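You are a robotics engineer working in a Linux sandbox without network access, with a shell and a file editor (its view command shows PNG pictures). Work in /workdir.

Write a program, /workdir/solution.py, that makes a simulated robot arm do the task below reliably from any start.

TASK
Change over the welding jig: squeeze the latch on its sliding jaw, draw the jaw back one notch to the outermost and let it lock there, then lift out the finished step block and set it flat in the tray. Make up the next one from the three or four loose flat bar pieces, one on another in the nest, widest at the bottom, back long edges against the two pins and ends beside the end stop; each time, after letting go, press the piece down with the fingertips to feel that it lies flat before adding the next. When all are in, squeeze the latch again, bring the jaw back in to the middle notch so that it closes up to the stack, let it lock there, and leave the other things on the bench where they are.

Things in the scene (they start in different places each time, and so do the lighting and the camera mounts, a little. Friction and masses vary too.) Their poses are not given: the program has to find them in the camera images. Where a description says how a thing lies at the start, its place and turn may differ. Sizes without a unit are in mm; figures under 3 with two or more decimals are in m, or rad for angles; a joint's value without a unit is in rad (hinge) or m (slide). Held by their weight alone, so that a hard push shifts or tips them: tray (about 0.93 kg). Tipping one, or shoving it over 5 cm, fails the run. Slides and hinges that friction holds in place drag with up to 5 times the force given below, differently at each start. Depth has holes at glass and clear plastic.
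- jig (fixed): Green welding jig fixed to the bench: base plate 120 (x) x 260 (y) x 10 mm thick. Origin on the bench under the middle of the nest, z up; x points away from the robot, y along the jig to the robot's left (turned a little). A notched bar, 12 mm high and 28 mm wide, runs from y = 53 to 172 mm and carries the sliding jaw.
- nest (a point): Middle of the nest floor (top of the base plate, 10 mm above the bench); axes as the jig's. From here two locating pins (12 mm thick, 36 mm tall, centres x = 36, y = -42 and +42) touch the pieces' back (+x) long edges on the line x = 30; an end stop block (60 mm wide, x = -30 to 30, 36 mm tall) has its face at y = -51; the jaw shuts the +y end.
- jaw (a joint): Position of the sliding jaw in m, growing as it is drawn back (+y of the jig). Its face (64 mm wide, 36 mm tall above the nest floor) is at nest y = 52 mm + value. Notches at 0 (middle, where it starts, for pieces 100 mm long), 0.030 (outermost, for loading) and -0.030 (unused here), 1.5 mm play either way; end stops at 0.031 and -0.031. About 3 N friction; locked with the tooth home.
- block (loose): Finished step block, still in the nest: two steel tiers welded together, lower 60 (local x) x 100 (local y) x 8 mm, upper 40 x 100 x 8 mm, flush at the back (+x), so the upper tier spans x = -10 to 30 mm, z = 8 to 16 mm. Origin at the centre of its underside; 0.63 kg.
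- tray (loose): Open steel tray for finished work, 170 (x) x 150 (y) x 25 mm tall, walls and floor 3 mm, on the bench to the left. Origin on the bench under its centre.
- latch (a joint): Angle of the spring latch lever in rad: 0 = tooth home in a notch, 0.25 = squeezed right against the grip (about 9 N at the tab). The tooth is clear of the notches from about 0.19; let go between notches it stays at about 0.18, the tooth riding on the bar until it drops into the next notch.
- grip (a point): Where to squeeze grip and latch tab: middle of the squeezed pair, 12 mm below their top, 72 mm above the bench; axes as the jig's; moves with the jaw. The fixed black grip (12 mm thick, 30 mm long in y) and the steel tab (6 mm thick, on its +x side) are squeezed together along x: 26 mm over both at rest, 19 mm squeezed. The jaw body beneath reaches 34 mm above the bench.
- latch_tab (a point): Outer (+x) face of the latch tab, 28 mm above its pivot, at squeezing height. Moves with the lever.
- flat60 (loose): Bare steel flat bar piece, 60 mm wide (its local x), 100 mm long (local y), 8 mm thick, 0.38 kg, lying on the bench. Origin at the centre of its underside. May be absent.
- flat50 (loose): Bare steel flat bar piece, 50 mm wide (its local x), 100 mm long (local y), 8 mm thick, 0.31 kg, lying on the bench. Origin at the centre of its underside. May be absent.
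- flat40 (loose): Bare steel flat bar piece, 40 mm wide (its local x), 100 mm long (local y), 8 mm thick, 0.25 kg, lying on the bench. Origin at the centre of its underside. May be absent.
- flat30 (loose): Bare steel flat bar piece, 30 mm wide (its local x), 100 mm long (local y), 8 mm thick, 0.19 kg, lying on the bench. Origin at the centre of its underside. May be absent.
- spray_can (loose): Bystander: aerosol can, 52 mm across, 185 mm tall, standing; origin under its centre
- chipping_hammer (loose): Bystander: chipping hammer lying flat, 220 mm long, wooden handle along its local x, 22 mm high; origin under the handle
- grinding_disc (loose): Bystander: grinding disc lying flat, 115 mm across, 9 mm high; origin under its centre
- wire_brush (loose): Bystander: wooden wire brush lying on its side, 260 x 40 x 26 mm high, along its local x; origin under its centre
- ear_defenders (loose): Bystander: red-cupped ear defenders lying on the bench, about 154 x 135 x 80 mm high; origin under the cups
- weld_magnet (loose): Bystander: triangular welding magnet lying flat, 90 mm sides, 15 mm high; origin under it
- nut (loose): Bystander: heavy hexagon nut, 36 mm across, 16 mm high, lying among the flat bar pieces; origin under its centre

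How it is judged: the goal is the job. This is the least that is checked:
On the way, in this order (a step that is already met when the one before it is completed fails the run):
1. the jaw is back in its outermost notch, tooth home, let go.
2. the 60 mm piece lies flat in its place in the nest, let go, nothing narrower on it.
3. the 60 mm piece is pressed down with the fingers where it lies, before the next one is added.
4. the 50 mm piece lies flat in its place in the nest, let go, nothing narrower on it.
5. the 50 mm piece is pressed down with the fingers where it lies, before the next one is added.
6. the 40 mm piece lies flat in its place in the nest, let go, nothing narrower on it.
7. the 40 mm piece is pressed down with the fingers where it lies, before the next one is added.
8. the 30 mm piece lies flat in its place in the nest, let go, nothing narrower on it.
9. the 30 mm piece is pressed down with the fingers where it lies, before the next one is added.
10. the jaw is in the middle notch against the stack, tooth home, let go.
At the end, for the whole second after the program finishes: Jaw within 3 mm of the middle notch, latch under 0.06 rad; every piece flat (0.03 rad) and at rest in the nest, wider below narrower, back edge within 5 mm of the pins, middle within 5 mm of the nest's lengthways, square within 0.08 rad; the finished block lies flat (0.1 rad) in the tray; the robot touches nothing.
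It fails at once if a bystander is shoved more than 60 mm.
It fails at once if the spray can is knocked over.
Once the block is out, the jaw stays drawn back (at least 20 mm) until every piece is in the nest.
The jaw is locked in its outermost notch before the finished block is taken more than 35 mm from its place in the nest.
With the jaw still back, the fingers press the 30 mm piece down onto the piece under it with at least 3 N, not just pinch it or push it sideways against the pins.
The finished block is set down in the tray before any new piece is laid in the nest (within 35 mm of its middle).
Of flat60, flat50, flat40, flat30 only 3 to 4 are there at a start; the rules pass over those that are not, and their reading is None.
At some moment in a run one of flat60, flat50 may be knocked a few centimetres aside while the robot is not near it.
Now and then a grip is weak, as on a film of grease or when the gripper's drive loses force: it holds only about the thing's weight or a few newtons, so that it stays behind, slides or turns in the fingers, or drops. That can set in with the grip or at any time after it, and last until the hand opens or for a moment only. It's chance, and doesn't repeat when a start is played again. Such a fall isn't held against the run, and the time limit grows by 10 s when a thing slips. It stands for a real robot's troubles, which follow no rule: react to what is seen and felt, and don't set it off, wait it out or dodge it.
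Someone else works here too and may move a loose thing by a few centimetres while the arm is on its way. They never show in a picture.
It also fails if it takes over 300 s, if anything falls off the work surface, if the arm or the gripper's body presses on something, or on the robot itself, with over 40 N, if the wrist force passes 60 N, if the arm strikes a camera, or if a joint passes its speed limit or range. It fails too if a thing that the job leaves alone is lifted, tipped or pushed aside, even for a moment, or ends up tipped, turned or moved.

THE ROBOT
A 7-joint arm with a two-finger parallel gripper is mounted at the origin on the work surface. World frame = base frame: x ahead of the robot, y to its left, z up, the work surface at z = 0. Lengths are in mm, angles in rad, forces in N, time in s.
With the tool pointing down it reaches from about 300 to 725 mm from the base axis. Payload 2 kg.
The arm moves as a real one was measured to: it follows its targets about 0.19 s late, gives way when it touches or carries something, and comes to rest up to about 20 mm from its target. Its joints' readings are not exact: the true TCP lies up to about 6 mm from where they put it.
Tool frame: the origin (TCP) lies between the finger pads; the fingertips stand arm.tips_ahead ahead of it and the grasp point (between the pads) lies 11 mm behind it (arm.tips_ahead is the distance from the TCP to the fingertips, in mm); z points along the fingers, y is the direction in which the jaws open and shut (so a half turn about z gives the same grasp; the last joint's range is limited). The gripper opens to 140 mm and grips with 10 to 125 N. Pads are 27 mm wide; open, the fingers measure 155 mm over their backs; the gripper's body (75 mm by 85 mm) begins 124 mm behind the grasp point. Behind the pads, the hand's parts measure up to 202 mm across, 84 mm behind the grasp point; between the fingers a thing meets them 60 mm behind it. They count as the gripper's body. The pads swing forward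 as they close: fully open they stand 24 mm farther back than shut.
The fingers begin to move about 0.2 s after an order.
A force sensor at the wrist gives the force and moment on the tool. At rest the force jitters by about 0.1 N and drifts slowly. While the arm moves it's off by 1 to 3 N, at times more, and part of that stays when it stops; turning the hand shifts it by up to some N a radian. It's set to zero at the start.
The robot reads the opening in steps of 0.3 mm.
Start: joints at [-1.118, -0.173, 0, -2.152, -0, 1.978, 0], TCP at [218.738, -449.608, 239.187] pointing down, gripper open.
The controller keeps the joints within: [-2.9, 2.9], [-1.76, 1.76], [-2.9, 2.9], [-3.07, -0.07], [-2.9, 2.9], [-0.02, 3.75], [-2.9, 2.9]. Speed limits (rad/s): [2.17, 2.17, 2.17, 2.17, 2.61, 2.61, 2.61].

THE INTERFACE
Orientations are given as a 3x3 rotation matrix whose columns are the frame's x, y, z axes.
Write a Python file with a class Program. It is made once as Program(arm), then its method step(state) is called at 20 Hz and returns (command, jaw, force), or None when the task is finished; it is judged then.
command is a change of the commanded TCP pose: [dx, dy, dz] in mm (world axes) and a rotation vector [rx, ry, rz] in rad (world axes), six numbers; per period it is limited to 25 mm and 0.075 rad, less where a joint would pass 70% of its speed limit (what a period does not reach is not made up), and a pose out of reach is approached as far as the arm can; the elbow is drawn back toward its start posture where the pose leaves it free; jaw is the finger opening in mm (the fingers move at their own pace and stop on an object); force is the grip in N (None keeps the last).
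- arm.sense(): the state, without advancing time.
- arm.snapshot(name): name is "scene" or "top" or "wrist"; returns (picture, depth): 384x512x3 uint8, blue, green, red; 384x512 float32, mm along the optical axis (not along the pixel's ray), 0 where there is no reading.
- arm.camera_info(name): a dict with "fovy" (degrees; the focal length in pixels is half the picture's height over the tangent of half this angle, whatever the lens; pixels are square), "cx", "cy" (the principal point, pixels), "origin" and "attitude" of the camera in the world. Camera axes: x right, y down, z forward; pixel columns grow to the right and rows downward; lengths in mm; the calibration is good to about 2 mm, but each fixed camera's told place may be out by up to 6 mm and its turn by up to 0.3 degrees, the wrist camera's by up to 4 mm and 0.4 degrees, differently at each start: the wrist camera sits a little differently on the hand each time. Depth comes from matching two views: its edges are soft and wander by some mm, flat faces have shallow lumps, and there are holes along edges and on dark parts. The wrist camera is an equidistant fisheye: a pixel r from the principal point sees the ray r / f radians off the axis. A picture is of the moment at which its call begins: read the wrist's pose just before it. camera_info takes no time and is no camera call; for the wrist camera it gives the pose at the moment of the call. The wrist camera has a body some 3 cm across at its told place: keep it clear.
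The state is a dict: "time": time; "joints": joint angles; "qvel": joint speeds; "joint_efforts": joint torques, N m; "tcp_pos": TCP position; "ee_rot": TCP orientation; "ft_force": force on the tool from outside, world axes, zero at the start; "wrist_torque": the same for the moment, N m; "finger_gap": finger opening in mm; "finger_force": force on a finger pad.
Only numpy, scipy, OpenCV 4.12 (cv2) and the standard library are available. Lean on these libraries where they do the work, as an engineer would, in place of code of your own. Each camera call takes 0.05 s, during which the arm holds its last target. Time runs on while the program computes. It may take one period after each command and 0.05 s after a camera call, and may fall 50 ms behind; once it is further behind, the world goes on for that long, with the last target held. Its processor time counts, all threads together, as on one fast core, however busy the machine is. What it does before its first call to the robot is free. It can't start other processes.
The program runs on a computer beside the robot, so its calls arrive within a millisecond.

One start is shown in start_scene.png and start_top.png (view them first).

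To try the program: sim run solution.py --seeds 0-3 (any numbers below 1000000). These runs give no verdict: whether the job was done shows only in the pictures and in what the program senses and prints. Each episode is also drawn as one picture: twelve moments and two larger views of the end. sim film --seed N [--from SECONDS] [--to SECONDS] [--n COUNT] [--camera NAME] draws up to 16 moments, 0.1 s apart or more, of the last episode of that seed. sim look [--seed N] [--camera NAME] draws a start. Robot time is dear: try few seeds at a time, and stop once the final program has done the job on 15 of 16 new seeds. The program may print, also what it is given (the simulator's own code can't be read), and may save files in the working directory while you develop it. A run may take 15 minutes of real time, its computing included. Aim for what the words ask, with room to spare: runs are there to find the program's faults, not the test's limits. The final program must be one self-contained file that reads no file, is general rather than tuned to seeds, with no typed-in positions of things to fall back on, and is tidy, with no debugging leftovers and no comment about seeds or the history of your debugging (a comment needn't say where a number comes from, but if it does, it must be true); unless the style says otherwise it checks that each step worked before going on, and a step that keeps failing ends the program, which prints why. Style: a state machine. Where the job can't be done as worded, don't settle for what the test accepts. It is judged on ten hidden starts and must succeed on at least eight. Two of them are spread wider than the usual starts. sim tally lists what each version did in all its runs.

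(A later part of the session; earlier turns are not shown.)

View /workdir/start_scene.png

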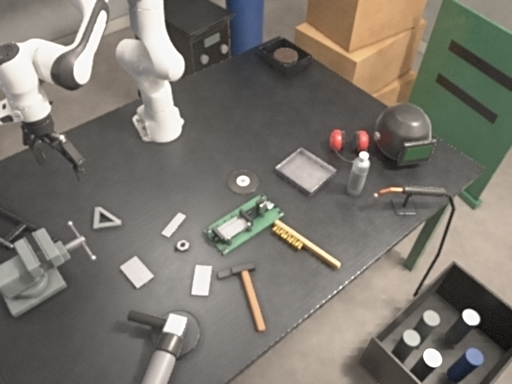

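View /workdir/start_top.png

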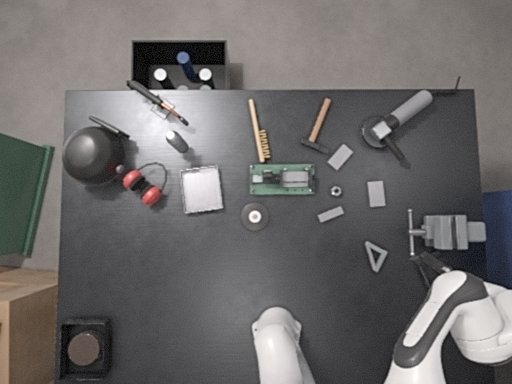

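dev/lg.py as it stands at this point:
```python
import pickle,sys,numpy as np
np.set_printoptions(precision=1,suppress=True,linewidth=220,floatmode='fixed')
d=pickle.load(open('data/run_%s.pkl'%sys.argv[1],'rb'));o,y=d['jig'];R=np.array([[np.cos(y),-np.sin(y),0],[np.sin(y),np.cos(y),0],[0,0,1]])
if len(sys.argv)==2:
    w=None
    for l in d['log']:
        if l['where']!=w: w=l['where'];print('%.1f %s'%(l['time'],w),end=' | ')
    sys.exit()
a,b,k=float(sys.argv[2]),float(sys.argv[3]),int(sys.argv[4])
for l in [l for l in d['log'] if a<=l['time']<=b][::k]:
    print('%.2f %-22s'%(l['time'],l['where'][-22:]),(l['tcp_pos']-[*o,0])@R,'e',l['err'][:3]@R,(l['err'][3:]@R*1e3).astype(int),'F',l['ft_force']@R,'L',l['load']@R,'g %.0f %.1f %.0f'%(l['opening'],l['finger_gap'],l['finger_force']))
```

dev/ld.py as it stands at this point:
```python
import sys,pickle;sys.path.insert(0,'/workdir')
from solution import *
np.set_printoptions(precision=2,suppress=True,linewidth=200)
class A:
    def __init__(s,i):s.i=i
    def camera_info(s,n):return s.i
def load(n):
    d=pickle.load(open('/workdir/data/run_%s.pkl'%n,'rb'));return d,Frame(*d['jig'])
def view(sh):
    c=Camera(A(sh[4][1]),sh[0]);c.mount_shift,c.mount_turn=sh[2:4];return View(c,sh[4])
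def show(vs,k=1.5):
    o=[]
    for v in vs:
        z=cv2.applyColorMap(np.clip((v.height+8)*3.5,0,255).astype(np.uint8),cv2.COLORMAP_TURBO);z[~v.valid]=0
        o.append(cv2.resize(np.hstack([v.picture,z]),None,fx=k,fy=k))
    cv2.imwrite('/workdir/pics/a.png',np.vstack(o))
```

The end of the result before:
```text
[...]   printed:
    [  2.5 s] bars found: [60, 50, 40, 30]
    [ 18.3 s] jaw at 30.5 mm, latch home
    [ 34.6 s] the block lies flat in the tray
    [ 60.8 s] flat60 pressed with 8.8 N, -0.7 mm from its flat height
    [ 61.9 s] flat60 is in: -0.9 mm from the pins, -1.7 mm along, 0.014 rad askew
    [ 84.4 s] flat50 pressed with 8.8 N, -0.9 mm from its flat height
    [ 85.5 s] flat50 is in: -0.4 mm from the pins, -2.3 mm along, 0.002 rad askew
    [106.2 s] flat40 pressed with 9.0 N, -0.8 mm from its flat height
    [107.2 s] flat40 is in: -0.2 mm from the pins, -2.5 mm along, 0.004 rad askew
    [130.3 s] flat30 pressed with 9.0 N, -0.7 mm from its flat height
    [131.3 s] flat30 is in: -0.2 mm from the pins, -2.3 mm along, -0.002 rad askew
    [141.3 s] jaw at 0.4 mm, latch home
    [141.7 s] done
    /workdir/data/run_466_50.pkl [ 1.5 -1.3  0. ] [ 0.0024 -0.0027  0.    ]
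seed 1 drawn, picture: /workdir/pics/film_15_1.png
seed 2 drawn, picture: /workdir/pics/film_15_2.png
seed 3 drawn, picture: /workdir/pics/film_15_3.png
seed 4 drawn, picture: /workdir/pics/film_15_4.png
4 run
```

```bash
cd /workdir; python3 dev/lg.py 641_-81 68.5 72.3 2; python3 dev/lg.py 641_-81 125.5 128.6 2; cat > dev/sh.py <<'E'
from ld import *
d,j=load(sys.argv[1]);a,b=map(float,sys.argv[2:4])
S=[s for s in d['shots'] if a<s[4][0]['time']<b][:12]
ims=[]
for i,s in enumerate(S):
    im=s[4][2].copy();cv2.putText(im,'%.1f %s'%(s[4][0]['time'],s[1]),(3,14),0,.5,(0,255,255));ims.append(im)
ims+=[ims[0]*0]*(-len(ims)%3)
cv2.imwrite('pics/%s.png'%(sys.argv[4] if len(sys.argv)>4 else 'a'),np.vstack([np.hstack(ims[i:i+3]) for i in range(0,len(ims),3)]))
E
python3 dev/sh.py 641_-81 119 160; python3 dev/sh.py 516_118 62 90 b
```

View /workdir/pics/a.png

View /workdir/pics/b.png

```text
68.52 pick/reach_down/feel   [ -16.7 -214.8   11.5] e [ 0.7  0.0 -0.9] [0 0 0] F [-0.0  0.4  0.2] L [0.0 0.0 0.0] g 58 58.1 0
68.62 pick/reach_down/feel   [ -16.7 -214.8   10.1] e [ 0.7 -0.0 -0.5] [0 0 0] F [-0.2  0.5  0.2] L [0.0 0.0 0.0] g 58 58.1 0
68.72 pick/reach_down/feel   [ -16.8 -214.8    8.6] e [ 0.7 -0.0  0.2] [ 0 -1  0] F [-0.1  0.4 -0.0] L [0.0 0.0 0.0] g 58 58.1 0
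68.82 pick/reach_down/feel   [ -16.8 -214.8    7.3] e [ 0.7 -0.0  0.6] [ 0 -1  0] F [0.1 0.4 0.1] L [0.0 0.0 0.0] g 58 58.1 0
68.92 pick/reach_down/feel   [ -16.6 -214.8    7.1] e [ 0.6  0.1 -0.2] [ 0 -1  0] F [-0.2  0.4  0.8] L [0.0 0.0 0.0] g 58 58.1 0
69.02 pick/reach_down/feel   [ -16.5 -214.9    7.1] e [ 0.5  0.1 -1.1] [0 0 0] F [-0.4  0.5  1.4] L [0.0 0.0 0.0] g 58 58.1 0
69.12 pick/reach_down/feel   [ -16.5 -214.9    7.1] e [ 0.5  0.1 -1.9] [0 0 0] F [-0.4  0.5  2.1] L [0.0 0.0 0.0] g 58 58.1 1
69.22 pick/reach_down/glide  [ -16.6 -214.9    7.1] e [0.5 0.1 0.0] [0 0 0] F [-0.7  0.7  3.3] L [0.0 0.0 0.0] g 58 58.1 2
69.32 pick/reach_down/glide  [ -16.6 -214.9    7.0] e [0.5 0.1 0.0] [0 0 0] F [-0.8  0.7  4.0] L [0.0 0.0 0.0] g 58 58.1 2
69.42 pick/reach_down/glide  [ -16.5 -214.9    7.1] e [0.5 0.1 0.2] [0 0 0] F [-0.6  0.7  3.2] L [0.0 0.0 0.0] g 58 58.1 1
69.52 pick/reach_down/glide  [ -16.5 -214.9    7.1] e [0.5 0.1 1.3] [0 0 0] F [-0.3  0.5  1.7] L [0.0 0.0 0.0] g 58 58.1 1
69.62 reach_down/settle/wait [ -16.5 -214.9    7.1] e [0.5 0.1 2.5] [0 0 0] F [-0.2  0.5  1.1] L [0.0 0.0 0.0] g 58 58.1 0
69.72 reach_down/settle/wait [ -16.5 -214.9    7.2] e [0.5 0.1 3.2] [0 0 0] F [0.0 0.3 0.3] L [0.0 0.0 0.0] g 58 58.1 0
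69.82 pick/reach_down/settle [ -16.5 -214.9    7.3] e [0.4 0.1 3.1] [0 0 0] F [0.0 0.3 0.1] L [0.0 0.0 0.0] g 58 58.1 0
69.92 pick/reach_down/settle [ -16.4 -214.9    7.7] e [0.4 0.1 2.6] [0 0 0] F [0.1 0.4 0.1] L [0.0 0.0 0.0] g 58 58.1 0
70.02 pick/reach_down/settle [ -16.3 -214.9    8.4] e [0.3 0.1 1.9] [0 0 0] F [0.0 0.6 0.1] L [0.0 0.0 0.0] g 58 58.1 0
70.12 pick/reach_down/settle [ -16.3 -214.9    9.1] e [0.2 0.1 1.3] [0 0 0] F [0.2 0.3 0.2] L [0.0 0.0 0.0] g 58 58.1 0
70.22 pick/reach_down/settle [ -16.2 -214.9    9.5] e [0.2 0.1 0.8] [0 0 0] F [0.2 0.4 0.0] L [0.0 0.0 0.0] g 58 58.1 0
70.32 pick/squeeze           [ -16.2 -214.9    9.6] e [0.2 0.1 0.7] [0 0 0] F [0.2 0.3 0.1] L [0.0 0.0 0.0] g 55 58.1 0
70.42 pick/squeeze           [ -16.3 -214.9    9.6] e [0.2 0.1 0.7] [0 0 0] F [ 0.0  0.3 -0.0] L [0.0 0.0 0.0] g 49 58.1 0
70.52 pick/squeeze           [ -16.3 -214.9    9.6] e [0.3 0.1 0.8] [0 0 0] F [0.1 0.2 0.0] L [0.0 0.0 0.0] g 43 58.1 0
70.62 pick/squeeze           [ -16.3 -214.9    9.6] e [0.3 0.1 0.8] [0 0 0] F [ 0.1  0.3 -0.1] L [0.0 0.0 0.0] g 37 52.0 0
70.72 pick/squeeze           [ -16.3 -214.9    9.6] e [0.3 0.1 0.7] [0 0 0] F [ 0.1  0.3 -0.1] L [0.0 0.0 0.0] g 31 46.2 0
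70.82 pick/squeeze/wait      [ -16.2 -214.8    9.7] e [0.2 0.0 0.6] [0 0 0] F [-0.1  0.8 -0.0] L [0.0 0.0 0.0] g 28 40.1 0
70.92 pick/squeeze/wait      [ -16.3 -214.7   10.3] e [ 0.3 -0.1  0.0] [0 0 0] F [ 0.2  0.2 -1.6] L [0.0 0.0 0.0] g 28 36.2 59
71.02 pick/squeeze/wait      [ -16.3 -214.7   10.3] e [ 0.3 -0.1  0.0] [0 0 0] F [ 0.1  0.3 -0.6] L [0.0 0.0 0.0] g 0 36.2 59
71.12 pick/squeeze/wait      [ -16.5 -214.6   10.3] e [ 0.5 -0.2  0.1] [ 0 -1  0] F [ 0.1  0.3 -1.7] L [0.0 0.0 0.0] g 0 39.1 13
71.22 pick/squeeze/wait      [ -16.5 -214.6   10.2] e [ 0.5 -0.2  0.1] [ 0 -1  0] F [ 0.2  0.2 -0.3] L [0.0 0.0 0.0] g 0 39.3 10
71.32 pick/squeeze/wait      [ -16.5 -214.6   10.2] e [ 0.5 -0.2  0.1] [ 0 -1  0] F [ 0.1  0.2 -0.4] L [0.0 0.0 0.0] g 0 39.3 10
71.42 pick/squeeze/wait      [ -16.5 -214.6   10.2] e [ 0.5 -0.2  0.1] [ 0 -1  0] F [ 0.1  0.2 -0.4] L [0.0 0.0 0.0] g 0 39.3 10
71.52 /carry_to_height/glide [ -16.5 -214.6   10.2] e [0.0 0.0 0.0] [ 0 -1  0] F [ 0.1  0.2 -0.3] L [0.0 0.0 0.0] g 0 39.3 10
71.62 /carry_to_height/glide [ -16.5 -214.6   10.3] e [-0.0  0.0 -0.0] [ 0 -1  0] F [ 0.2  0.2 -0.6] L [0.0 0.0 0.0] g 0 39.3 10
71.72 /carry_to_height/glide [ -16.5 -214.6   10.7] e [-0.0  0.0  3.3] [ 0 -1  0] F [ 0.2  0.4 -1.4] L [0.0 0.0 0.0] g 0 39.3 9
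71.82 /carry_to_height/glide [ -16.5 -214.6   13.5] e [-0.0  0.0  8.0] [ 0 -1  0] F [ 0.1  0.7 -1.6] L [0.0 0.0 0.0] g 0 39.3 8
71.92 recover/glide          [ -16.3 -214.8   20.2] e [0.0 0.0 0.0] [ 0 -2  0] F [-0.1  0.2 -1.4] L [0.0 0.0 0.0] g 0 24.6 0
72.02 recover/glide          [ -15.7 -215.2   29.9] e [-0.7  0.4 -9.8] [ 0 -1  0] F [-0.4  0.1  0.9] L [0.0 0.0 0.0] g 0 0.3 0
72.12 recover/glide          [ -15.0 -215.5   32.5] e [ -1.3   0.7 -11.4] [1 1 0] F [0.2 0.1 0.3] L [0.0 0.0 0.0] g 0 0.0 0
72.22 recover/glide          [ -17.4 -214.4   29.4] e [ 1.1 -0.4 -3.4] [ 0 -3  0] F [-0.2  0.3 -1.1] L [0.0 0.0 0.0] g 0 0.0 0
125.52 pick/reach_down/feel   [-135.9 -175.9    8.4] e [ 0.8 -0.3  0.4] [ 0 -2  0] F [ 0.4  0.5 -0.1] L [0.0 0.0 0.0] g 48 48.0 0
125.62 pick/reach_down/glide  [-135.9 -176.0    7.5] e [ 0.8 -0.3  0.0] [ 0 -2  0] F [-1.3  1.2  5.1] L [0.0 0.0 0.0] g 48 48.0 3
125.72 pick/reach_down/glide  [-135.8 -176.0    7.5] e [ 0.7 -0.3 -0.0] [ 0 -2  0] F [-0.4  0.6  1.8] L [0.0 0.0 0.0] g 48 48.0 1
125.82 pick/reach_down/glide  [-135.8 -176.0    7.5] e [ 0.6 -0.3  0.2] [ 0 -2  0] F [-0.4  0.6  1.9] L [0.0 0.0 0.0] g 48 48.0 1
125.92 reach_down/settle/wait [-135.8 -176.0    7.5] e [ 0.7 -0.3  1.4] [ 0 -2  0] F [-0.3  0.4  1.2] L [0.0 0.0 0.0] g 48 48.0 1
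126.02 reach_down/settle/wait [-135.8 -176.0    7.5] e [ 0.6 -0.3  2.5] [ 0 -2  0] F [-0.0  0.3  0.6] L [0.0 0.0 0.0] g 48 48.0 0
126.12 pick/reach_down/settle [-135.8 -176.0    7.6] e [ 0.6 -0.3  2.7] [ 0 -1  0] F [ 0.1  0.3 -0.0] L [0.0 0.0 0.0] g 48 48.0 0
126.22 pick/reach_down/settle [-135.7 -175.9    7.7] e [ 0.5 -0.3  2.6] [ 0 -1  0] F [ 0.2  0.3 -0.1] L [0.0 0.0 0.0] g 48 48.0 0
126.32 pick/reach_down/settle [-135.4 -175.9    8.2] e [ 0.2 -0.4  2.1] [0 0 0] F [0.3 0.1 0.0] L [0.0 0.0 0.0] g 48 48.0 0
126.42 pick/reach_down/settle [-135.3 -175.9    8.8] e [ 0.1 -0.4  1.5] [0 0 0] F [0.3 0.1 0.0] L [0.0 0.0 0.0] g 48 48.0 0
126.52 pick/reach_down/settle [-135.2 -175.9    9.3] e [ 0.1 -0.3  1.0] [0 0 0] F [ 0.2  0.2 -0.1] L [0.0 0.0 0.0] g 48 48.0 0
126.62 pick/reach_down/settle [-135.3 -176.0    9.6] e [ 0.1 -0.2  0.7] [0 0 0] F [0.3 0.1 0.0] L [0.0 0.0 0.0] g 48 48.0 0
126.72 pick/squeeze           [-135.3 -176.1    9.6] e [ 0.1 -0.2  0.7] [0 0 0] F [ 0.3  0.1 -0.1] L [0.0 0.0 0.0] g 42 48.0 0
126.82 pick/squeeze           [-135.3 -176.1    9.6] e [ 0.1 -0.2  0.7] [0 0 0] F [ 0.3  0.1 -0.0] L [0.0 0.0 0.0] g 36 48.0 0
126.92 pick/squeeze           [-135.3 -176.0    9.6] e [ 0.1 -0.2  0.7] [0 0 0] F [ 0.3  0.2 -0.1] L [0.0 0.0 0.0] g 30 45.1 0
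127.02 pick/squeeze           [-135.3 -176.0    9.6] e [ 0.1 -0.3  0.7] [0 0 0] F [ 0.3  0.1 -0.1] L [0.0 0.0 0.0] g 24 39.1 0
127.12 pick/squeeze           [-135.2 -176.0    9.6] e [ 0.1 -0.3  0.7] [0 0 0] F [ 0.3  0.1 -0.1] L [0.0 0.0 0.0] g 18 33.0 0
127.22 pick/squeeze/wait      [-135.1 -175.9   10.2] e [-0.0 -0.4  0.1] [-1  0  0] F [ 0.3  0.1 -1.3] L [0.0 0.0 0.0] g 18 28.0 29
127.32 pick/squeeze/wait      [-135.5 -175.7   10.1] e [ 0.3 -0.5  0.1] [-1  0  0] F [ 0.3  0.1 -0.5] L [0.0 0.0 0.0] g 0 26.1 59
127.42 pick/squeeze/wait      [-135.5 -175.7   10.1] e [ 0.3 -0.5  0.1] [-1  0  0] F [ 0.2  0.1 -0.5] L [0.0 0.0 0.0] g 0 26.1 59
127.52 pick/squeeze/wait      [-135.7 -175.6   10.1] e [ 0.5 -0.6  0.2] [-1  0  0] F [ 0.3  0.1 -1.0] L [0.0 0.0 0.0] g 0 29.3 9
127.62 pick/squeeze/wait      [-135.6 -175.7   10.1] e [ 0.5 -0.6  0.2] [-2  0  0] F [ 0.4  0.1 -0.7] L [0.0 0.0 0.0] g 0 29.3 9
127.72 pick/squeeze/wait      [-135.7 -175.6   10.1] e [ 0.5 -0.6  0.2] [-2  0  0] F [ 0.3  0.1 -0.6] L [0.0 0.0 0.0] g 0 29.3 9
127.82 /carry_to_height/glide [-135.7 -175.6   10.1] e [0.0 0.0 0.0] [-2  0  0] F [ 0.3  0.2 -0.6] L [0.0 0.0 0.0] g 0 29.3 9
127.92 /carry_to_height/glide [-135.7 -175.6   10.1] e [-0.0 -0.0 -0.0] [-2  0  0] F [ 0.3  0.1 -0.6] L [0.0 0.0 0.0] g 0 29.3 9
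128.02 /carry_to_height/glide [-135.6 -175.6   10.2] e [-0.0 -0.0  1.1] [-2  0  0] F [ 0.4 -0.0 -1.3] L [0.0 0.0 0.0] g 0 29.3 9
128.12 /carry_to_height/glide [-135.9 -175.5   11.6] e [ 0.2 -0.1  5.9] [-2 -1  0] F [ 0.2  0.3 -1.4] L [0.0 0.0 0.0] g 0 29.3 8
128.22 /carry_to_height/glide [-136.2 -175.7   16.3] e [0.5 0.0 8.6] [-1 -3 -1] F [ 0.7  0.9 -0.9] L [0.0 0.0 0.0] g 0 29.3 5
128.32 recover/glide          [-135.7 -176.2   24.9] e [-0.3  0.3 -4.7] [ 0 -3  0] F [-0.0  0.5 -0.8] L [0.0 0.0 0.0] g 0 0.8 0
128.42 recover/glide          [-134.3 -176.9   32.5] e [ -1.7   0.9 -12.3] [1 0 0] F [0.1 0.5 2.2] L [0.0 0.0 0.0] g 0 0.0 0
128.52 recover/glide          [-136.0 -176.2   30.9] e [-0.1  0.3 -7.8] [ 0 -2  0] F [-0.6  0.5 -0.4] L [0.0 0.0 0.0] g 0 0.0 0
```

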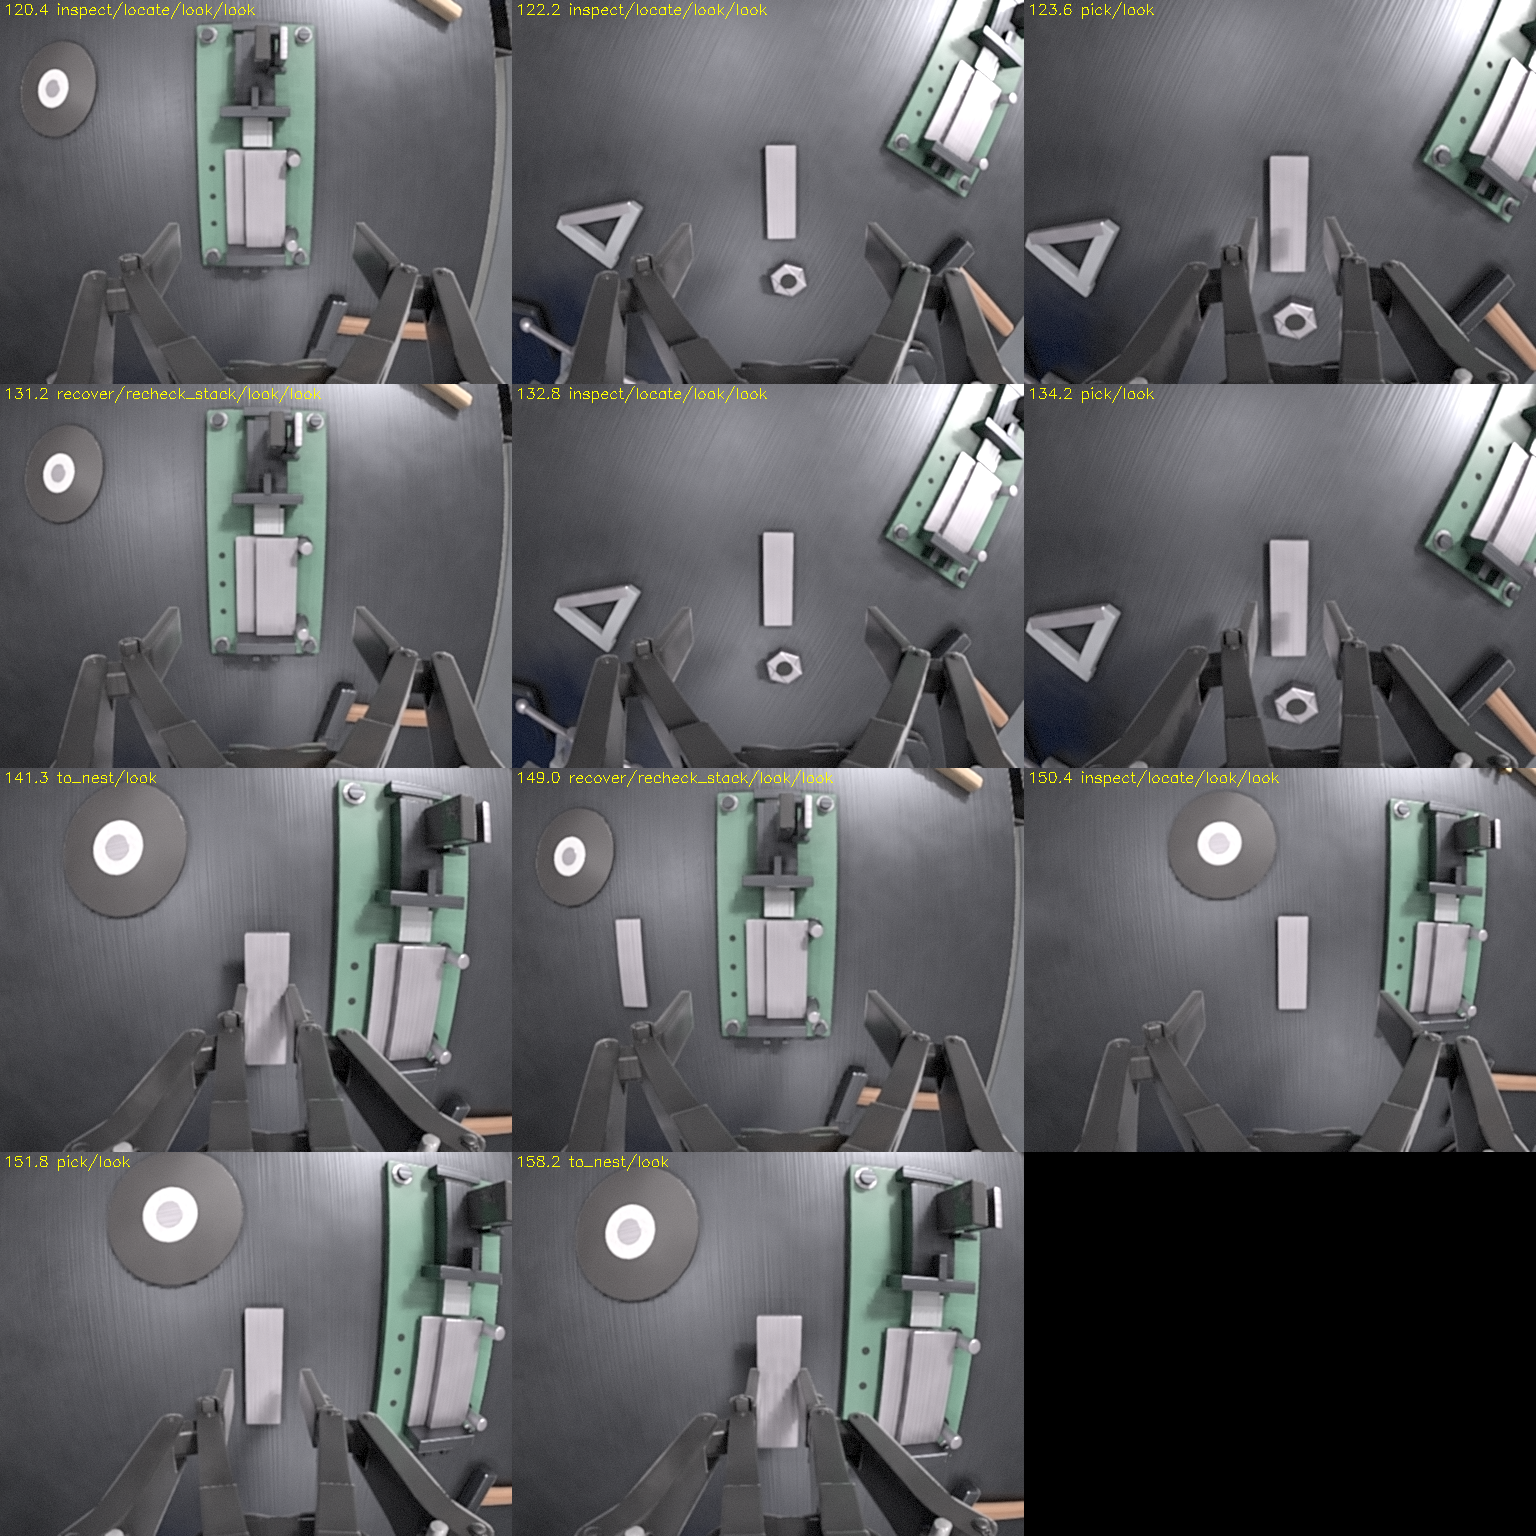

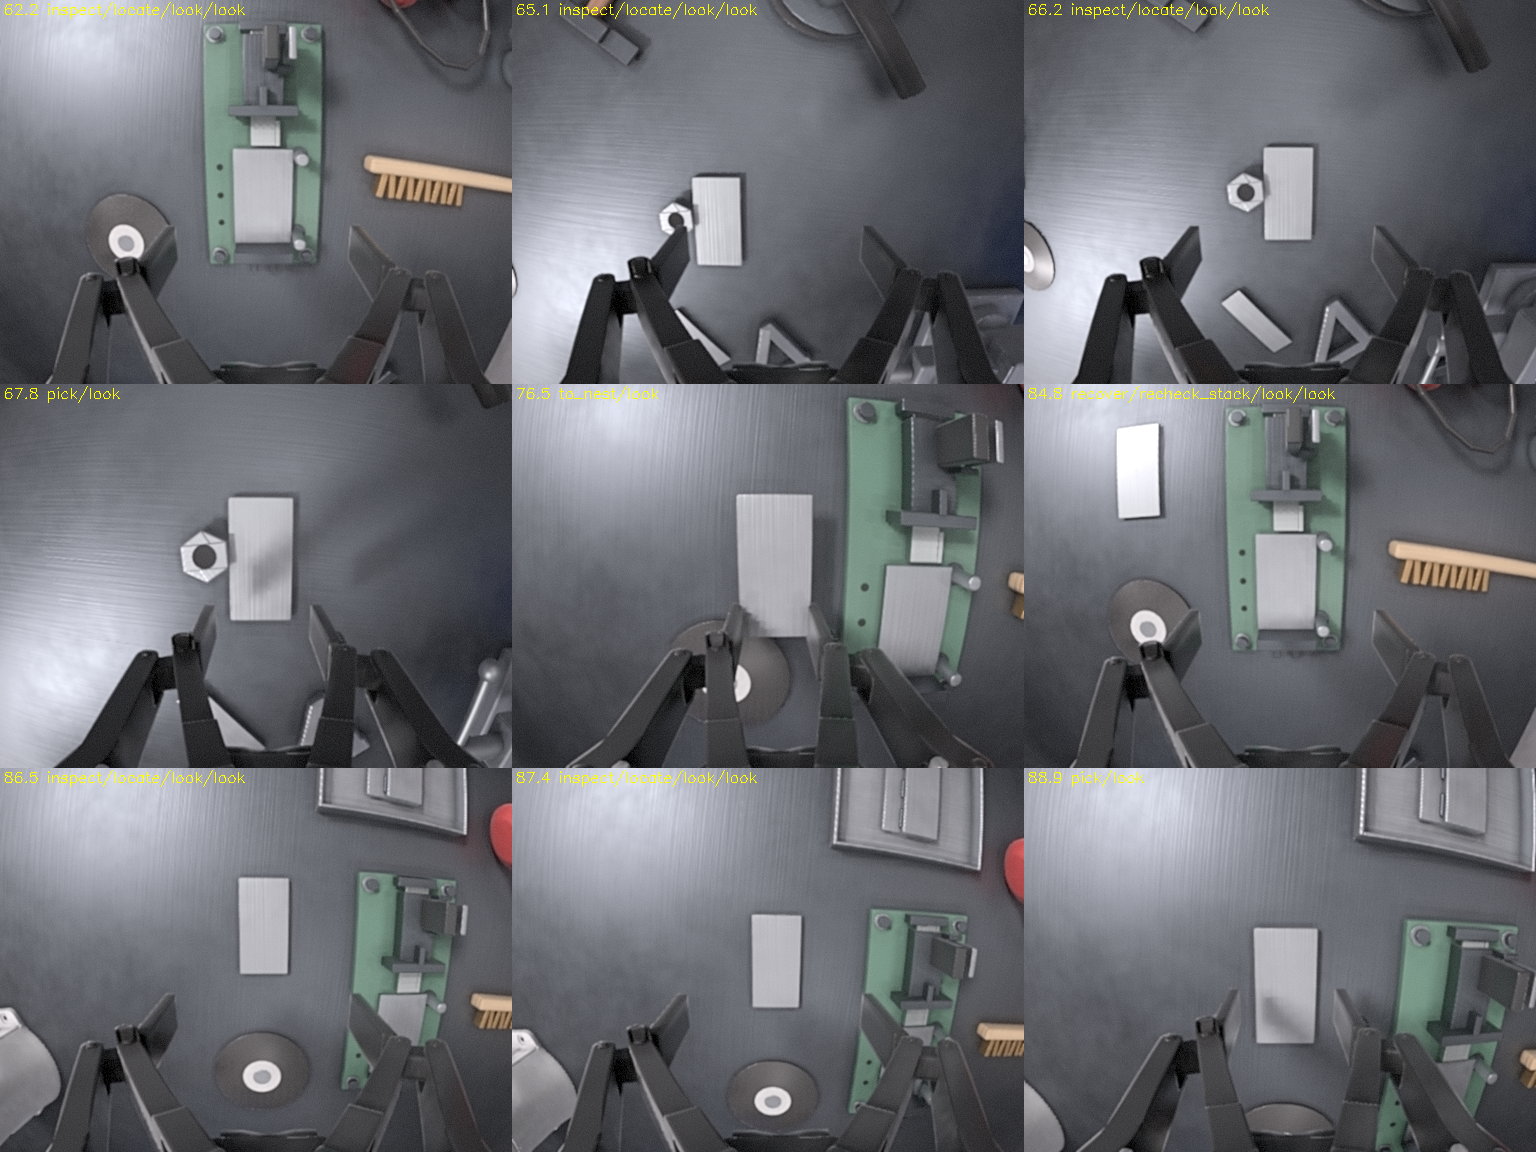

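```bash
cd /workdir; cat > dev/t5.py <<'E'
from ld import *
import glob
out=[]
for f in sorted(glob.glob('data/run_*')):
    d,j=load(f[9:-4]);cal=[s for s in d['shots'] if s[1]=='calibrate'];last=d['shots'][-1];row=[]
    for s in cal:
        v=view((s[0],s[1],last[2],last[3],s[4]));print(f,end=' ')
        for pin in PINS:
            g=np.moveaxis(np.mgrid[-14:14.1:.25,-14:14.1:.25],0,-1)+pin
            xy=g.reshape(-1,2)@turn(j.yaw).T+j.origin
            local=(np.c_[xy,46+v.bench_at(xy)]-v.origin)@v.attitude;r=np.linalg.norm(local[:,:2],axis=1)
            c,r_=(local[:,:2]*(v.camera.focal*np.arctan2(r,local[:,2])/r)[:,None]+v.camera.principal).T
            im=ndimage.map_coordinates(v.picture[...,1].astype(float),[r_,c],order=1).reshape(g.shape[:2]);h=ndimage.map_coordinates(v.height,[r_,c],order=1).reshape(g.shape[:2])
            a=cv2.cvtColor(im.astype('u1'),8);b=cv2.applyColorMap(np.clip((h-26)*10,0,255).astype('u1'),cv2.COLORMAP_TURBO)
            for x in (a,b):cv2.circle(x,(56,56),24,(0,0,255),1)
            row+=[a,b]
        print()
    out.append(np.hstack(row))
cv2.imwrite('pics/a.png',cv2.resize(np.vstack(out),None,fx=1.8,fy=1.8))
E
python3 dev/t5.py
```

View /workdir/pics/a.png

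```text
data/run_466_50.pkl 
data/run_466_50.pkl 
data/run_470_-92.pkl 
data/run_470_-92.pkl 
data/run_516_118.pkl 
data/run_516_118.pkl 
data/run_600_53.pkl 
data/run_600_53.pkl 
data/run_641_-81.pkl 
data/run_641_-81.pkl
```

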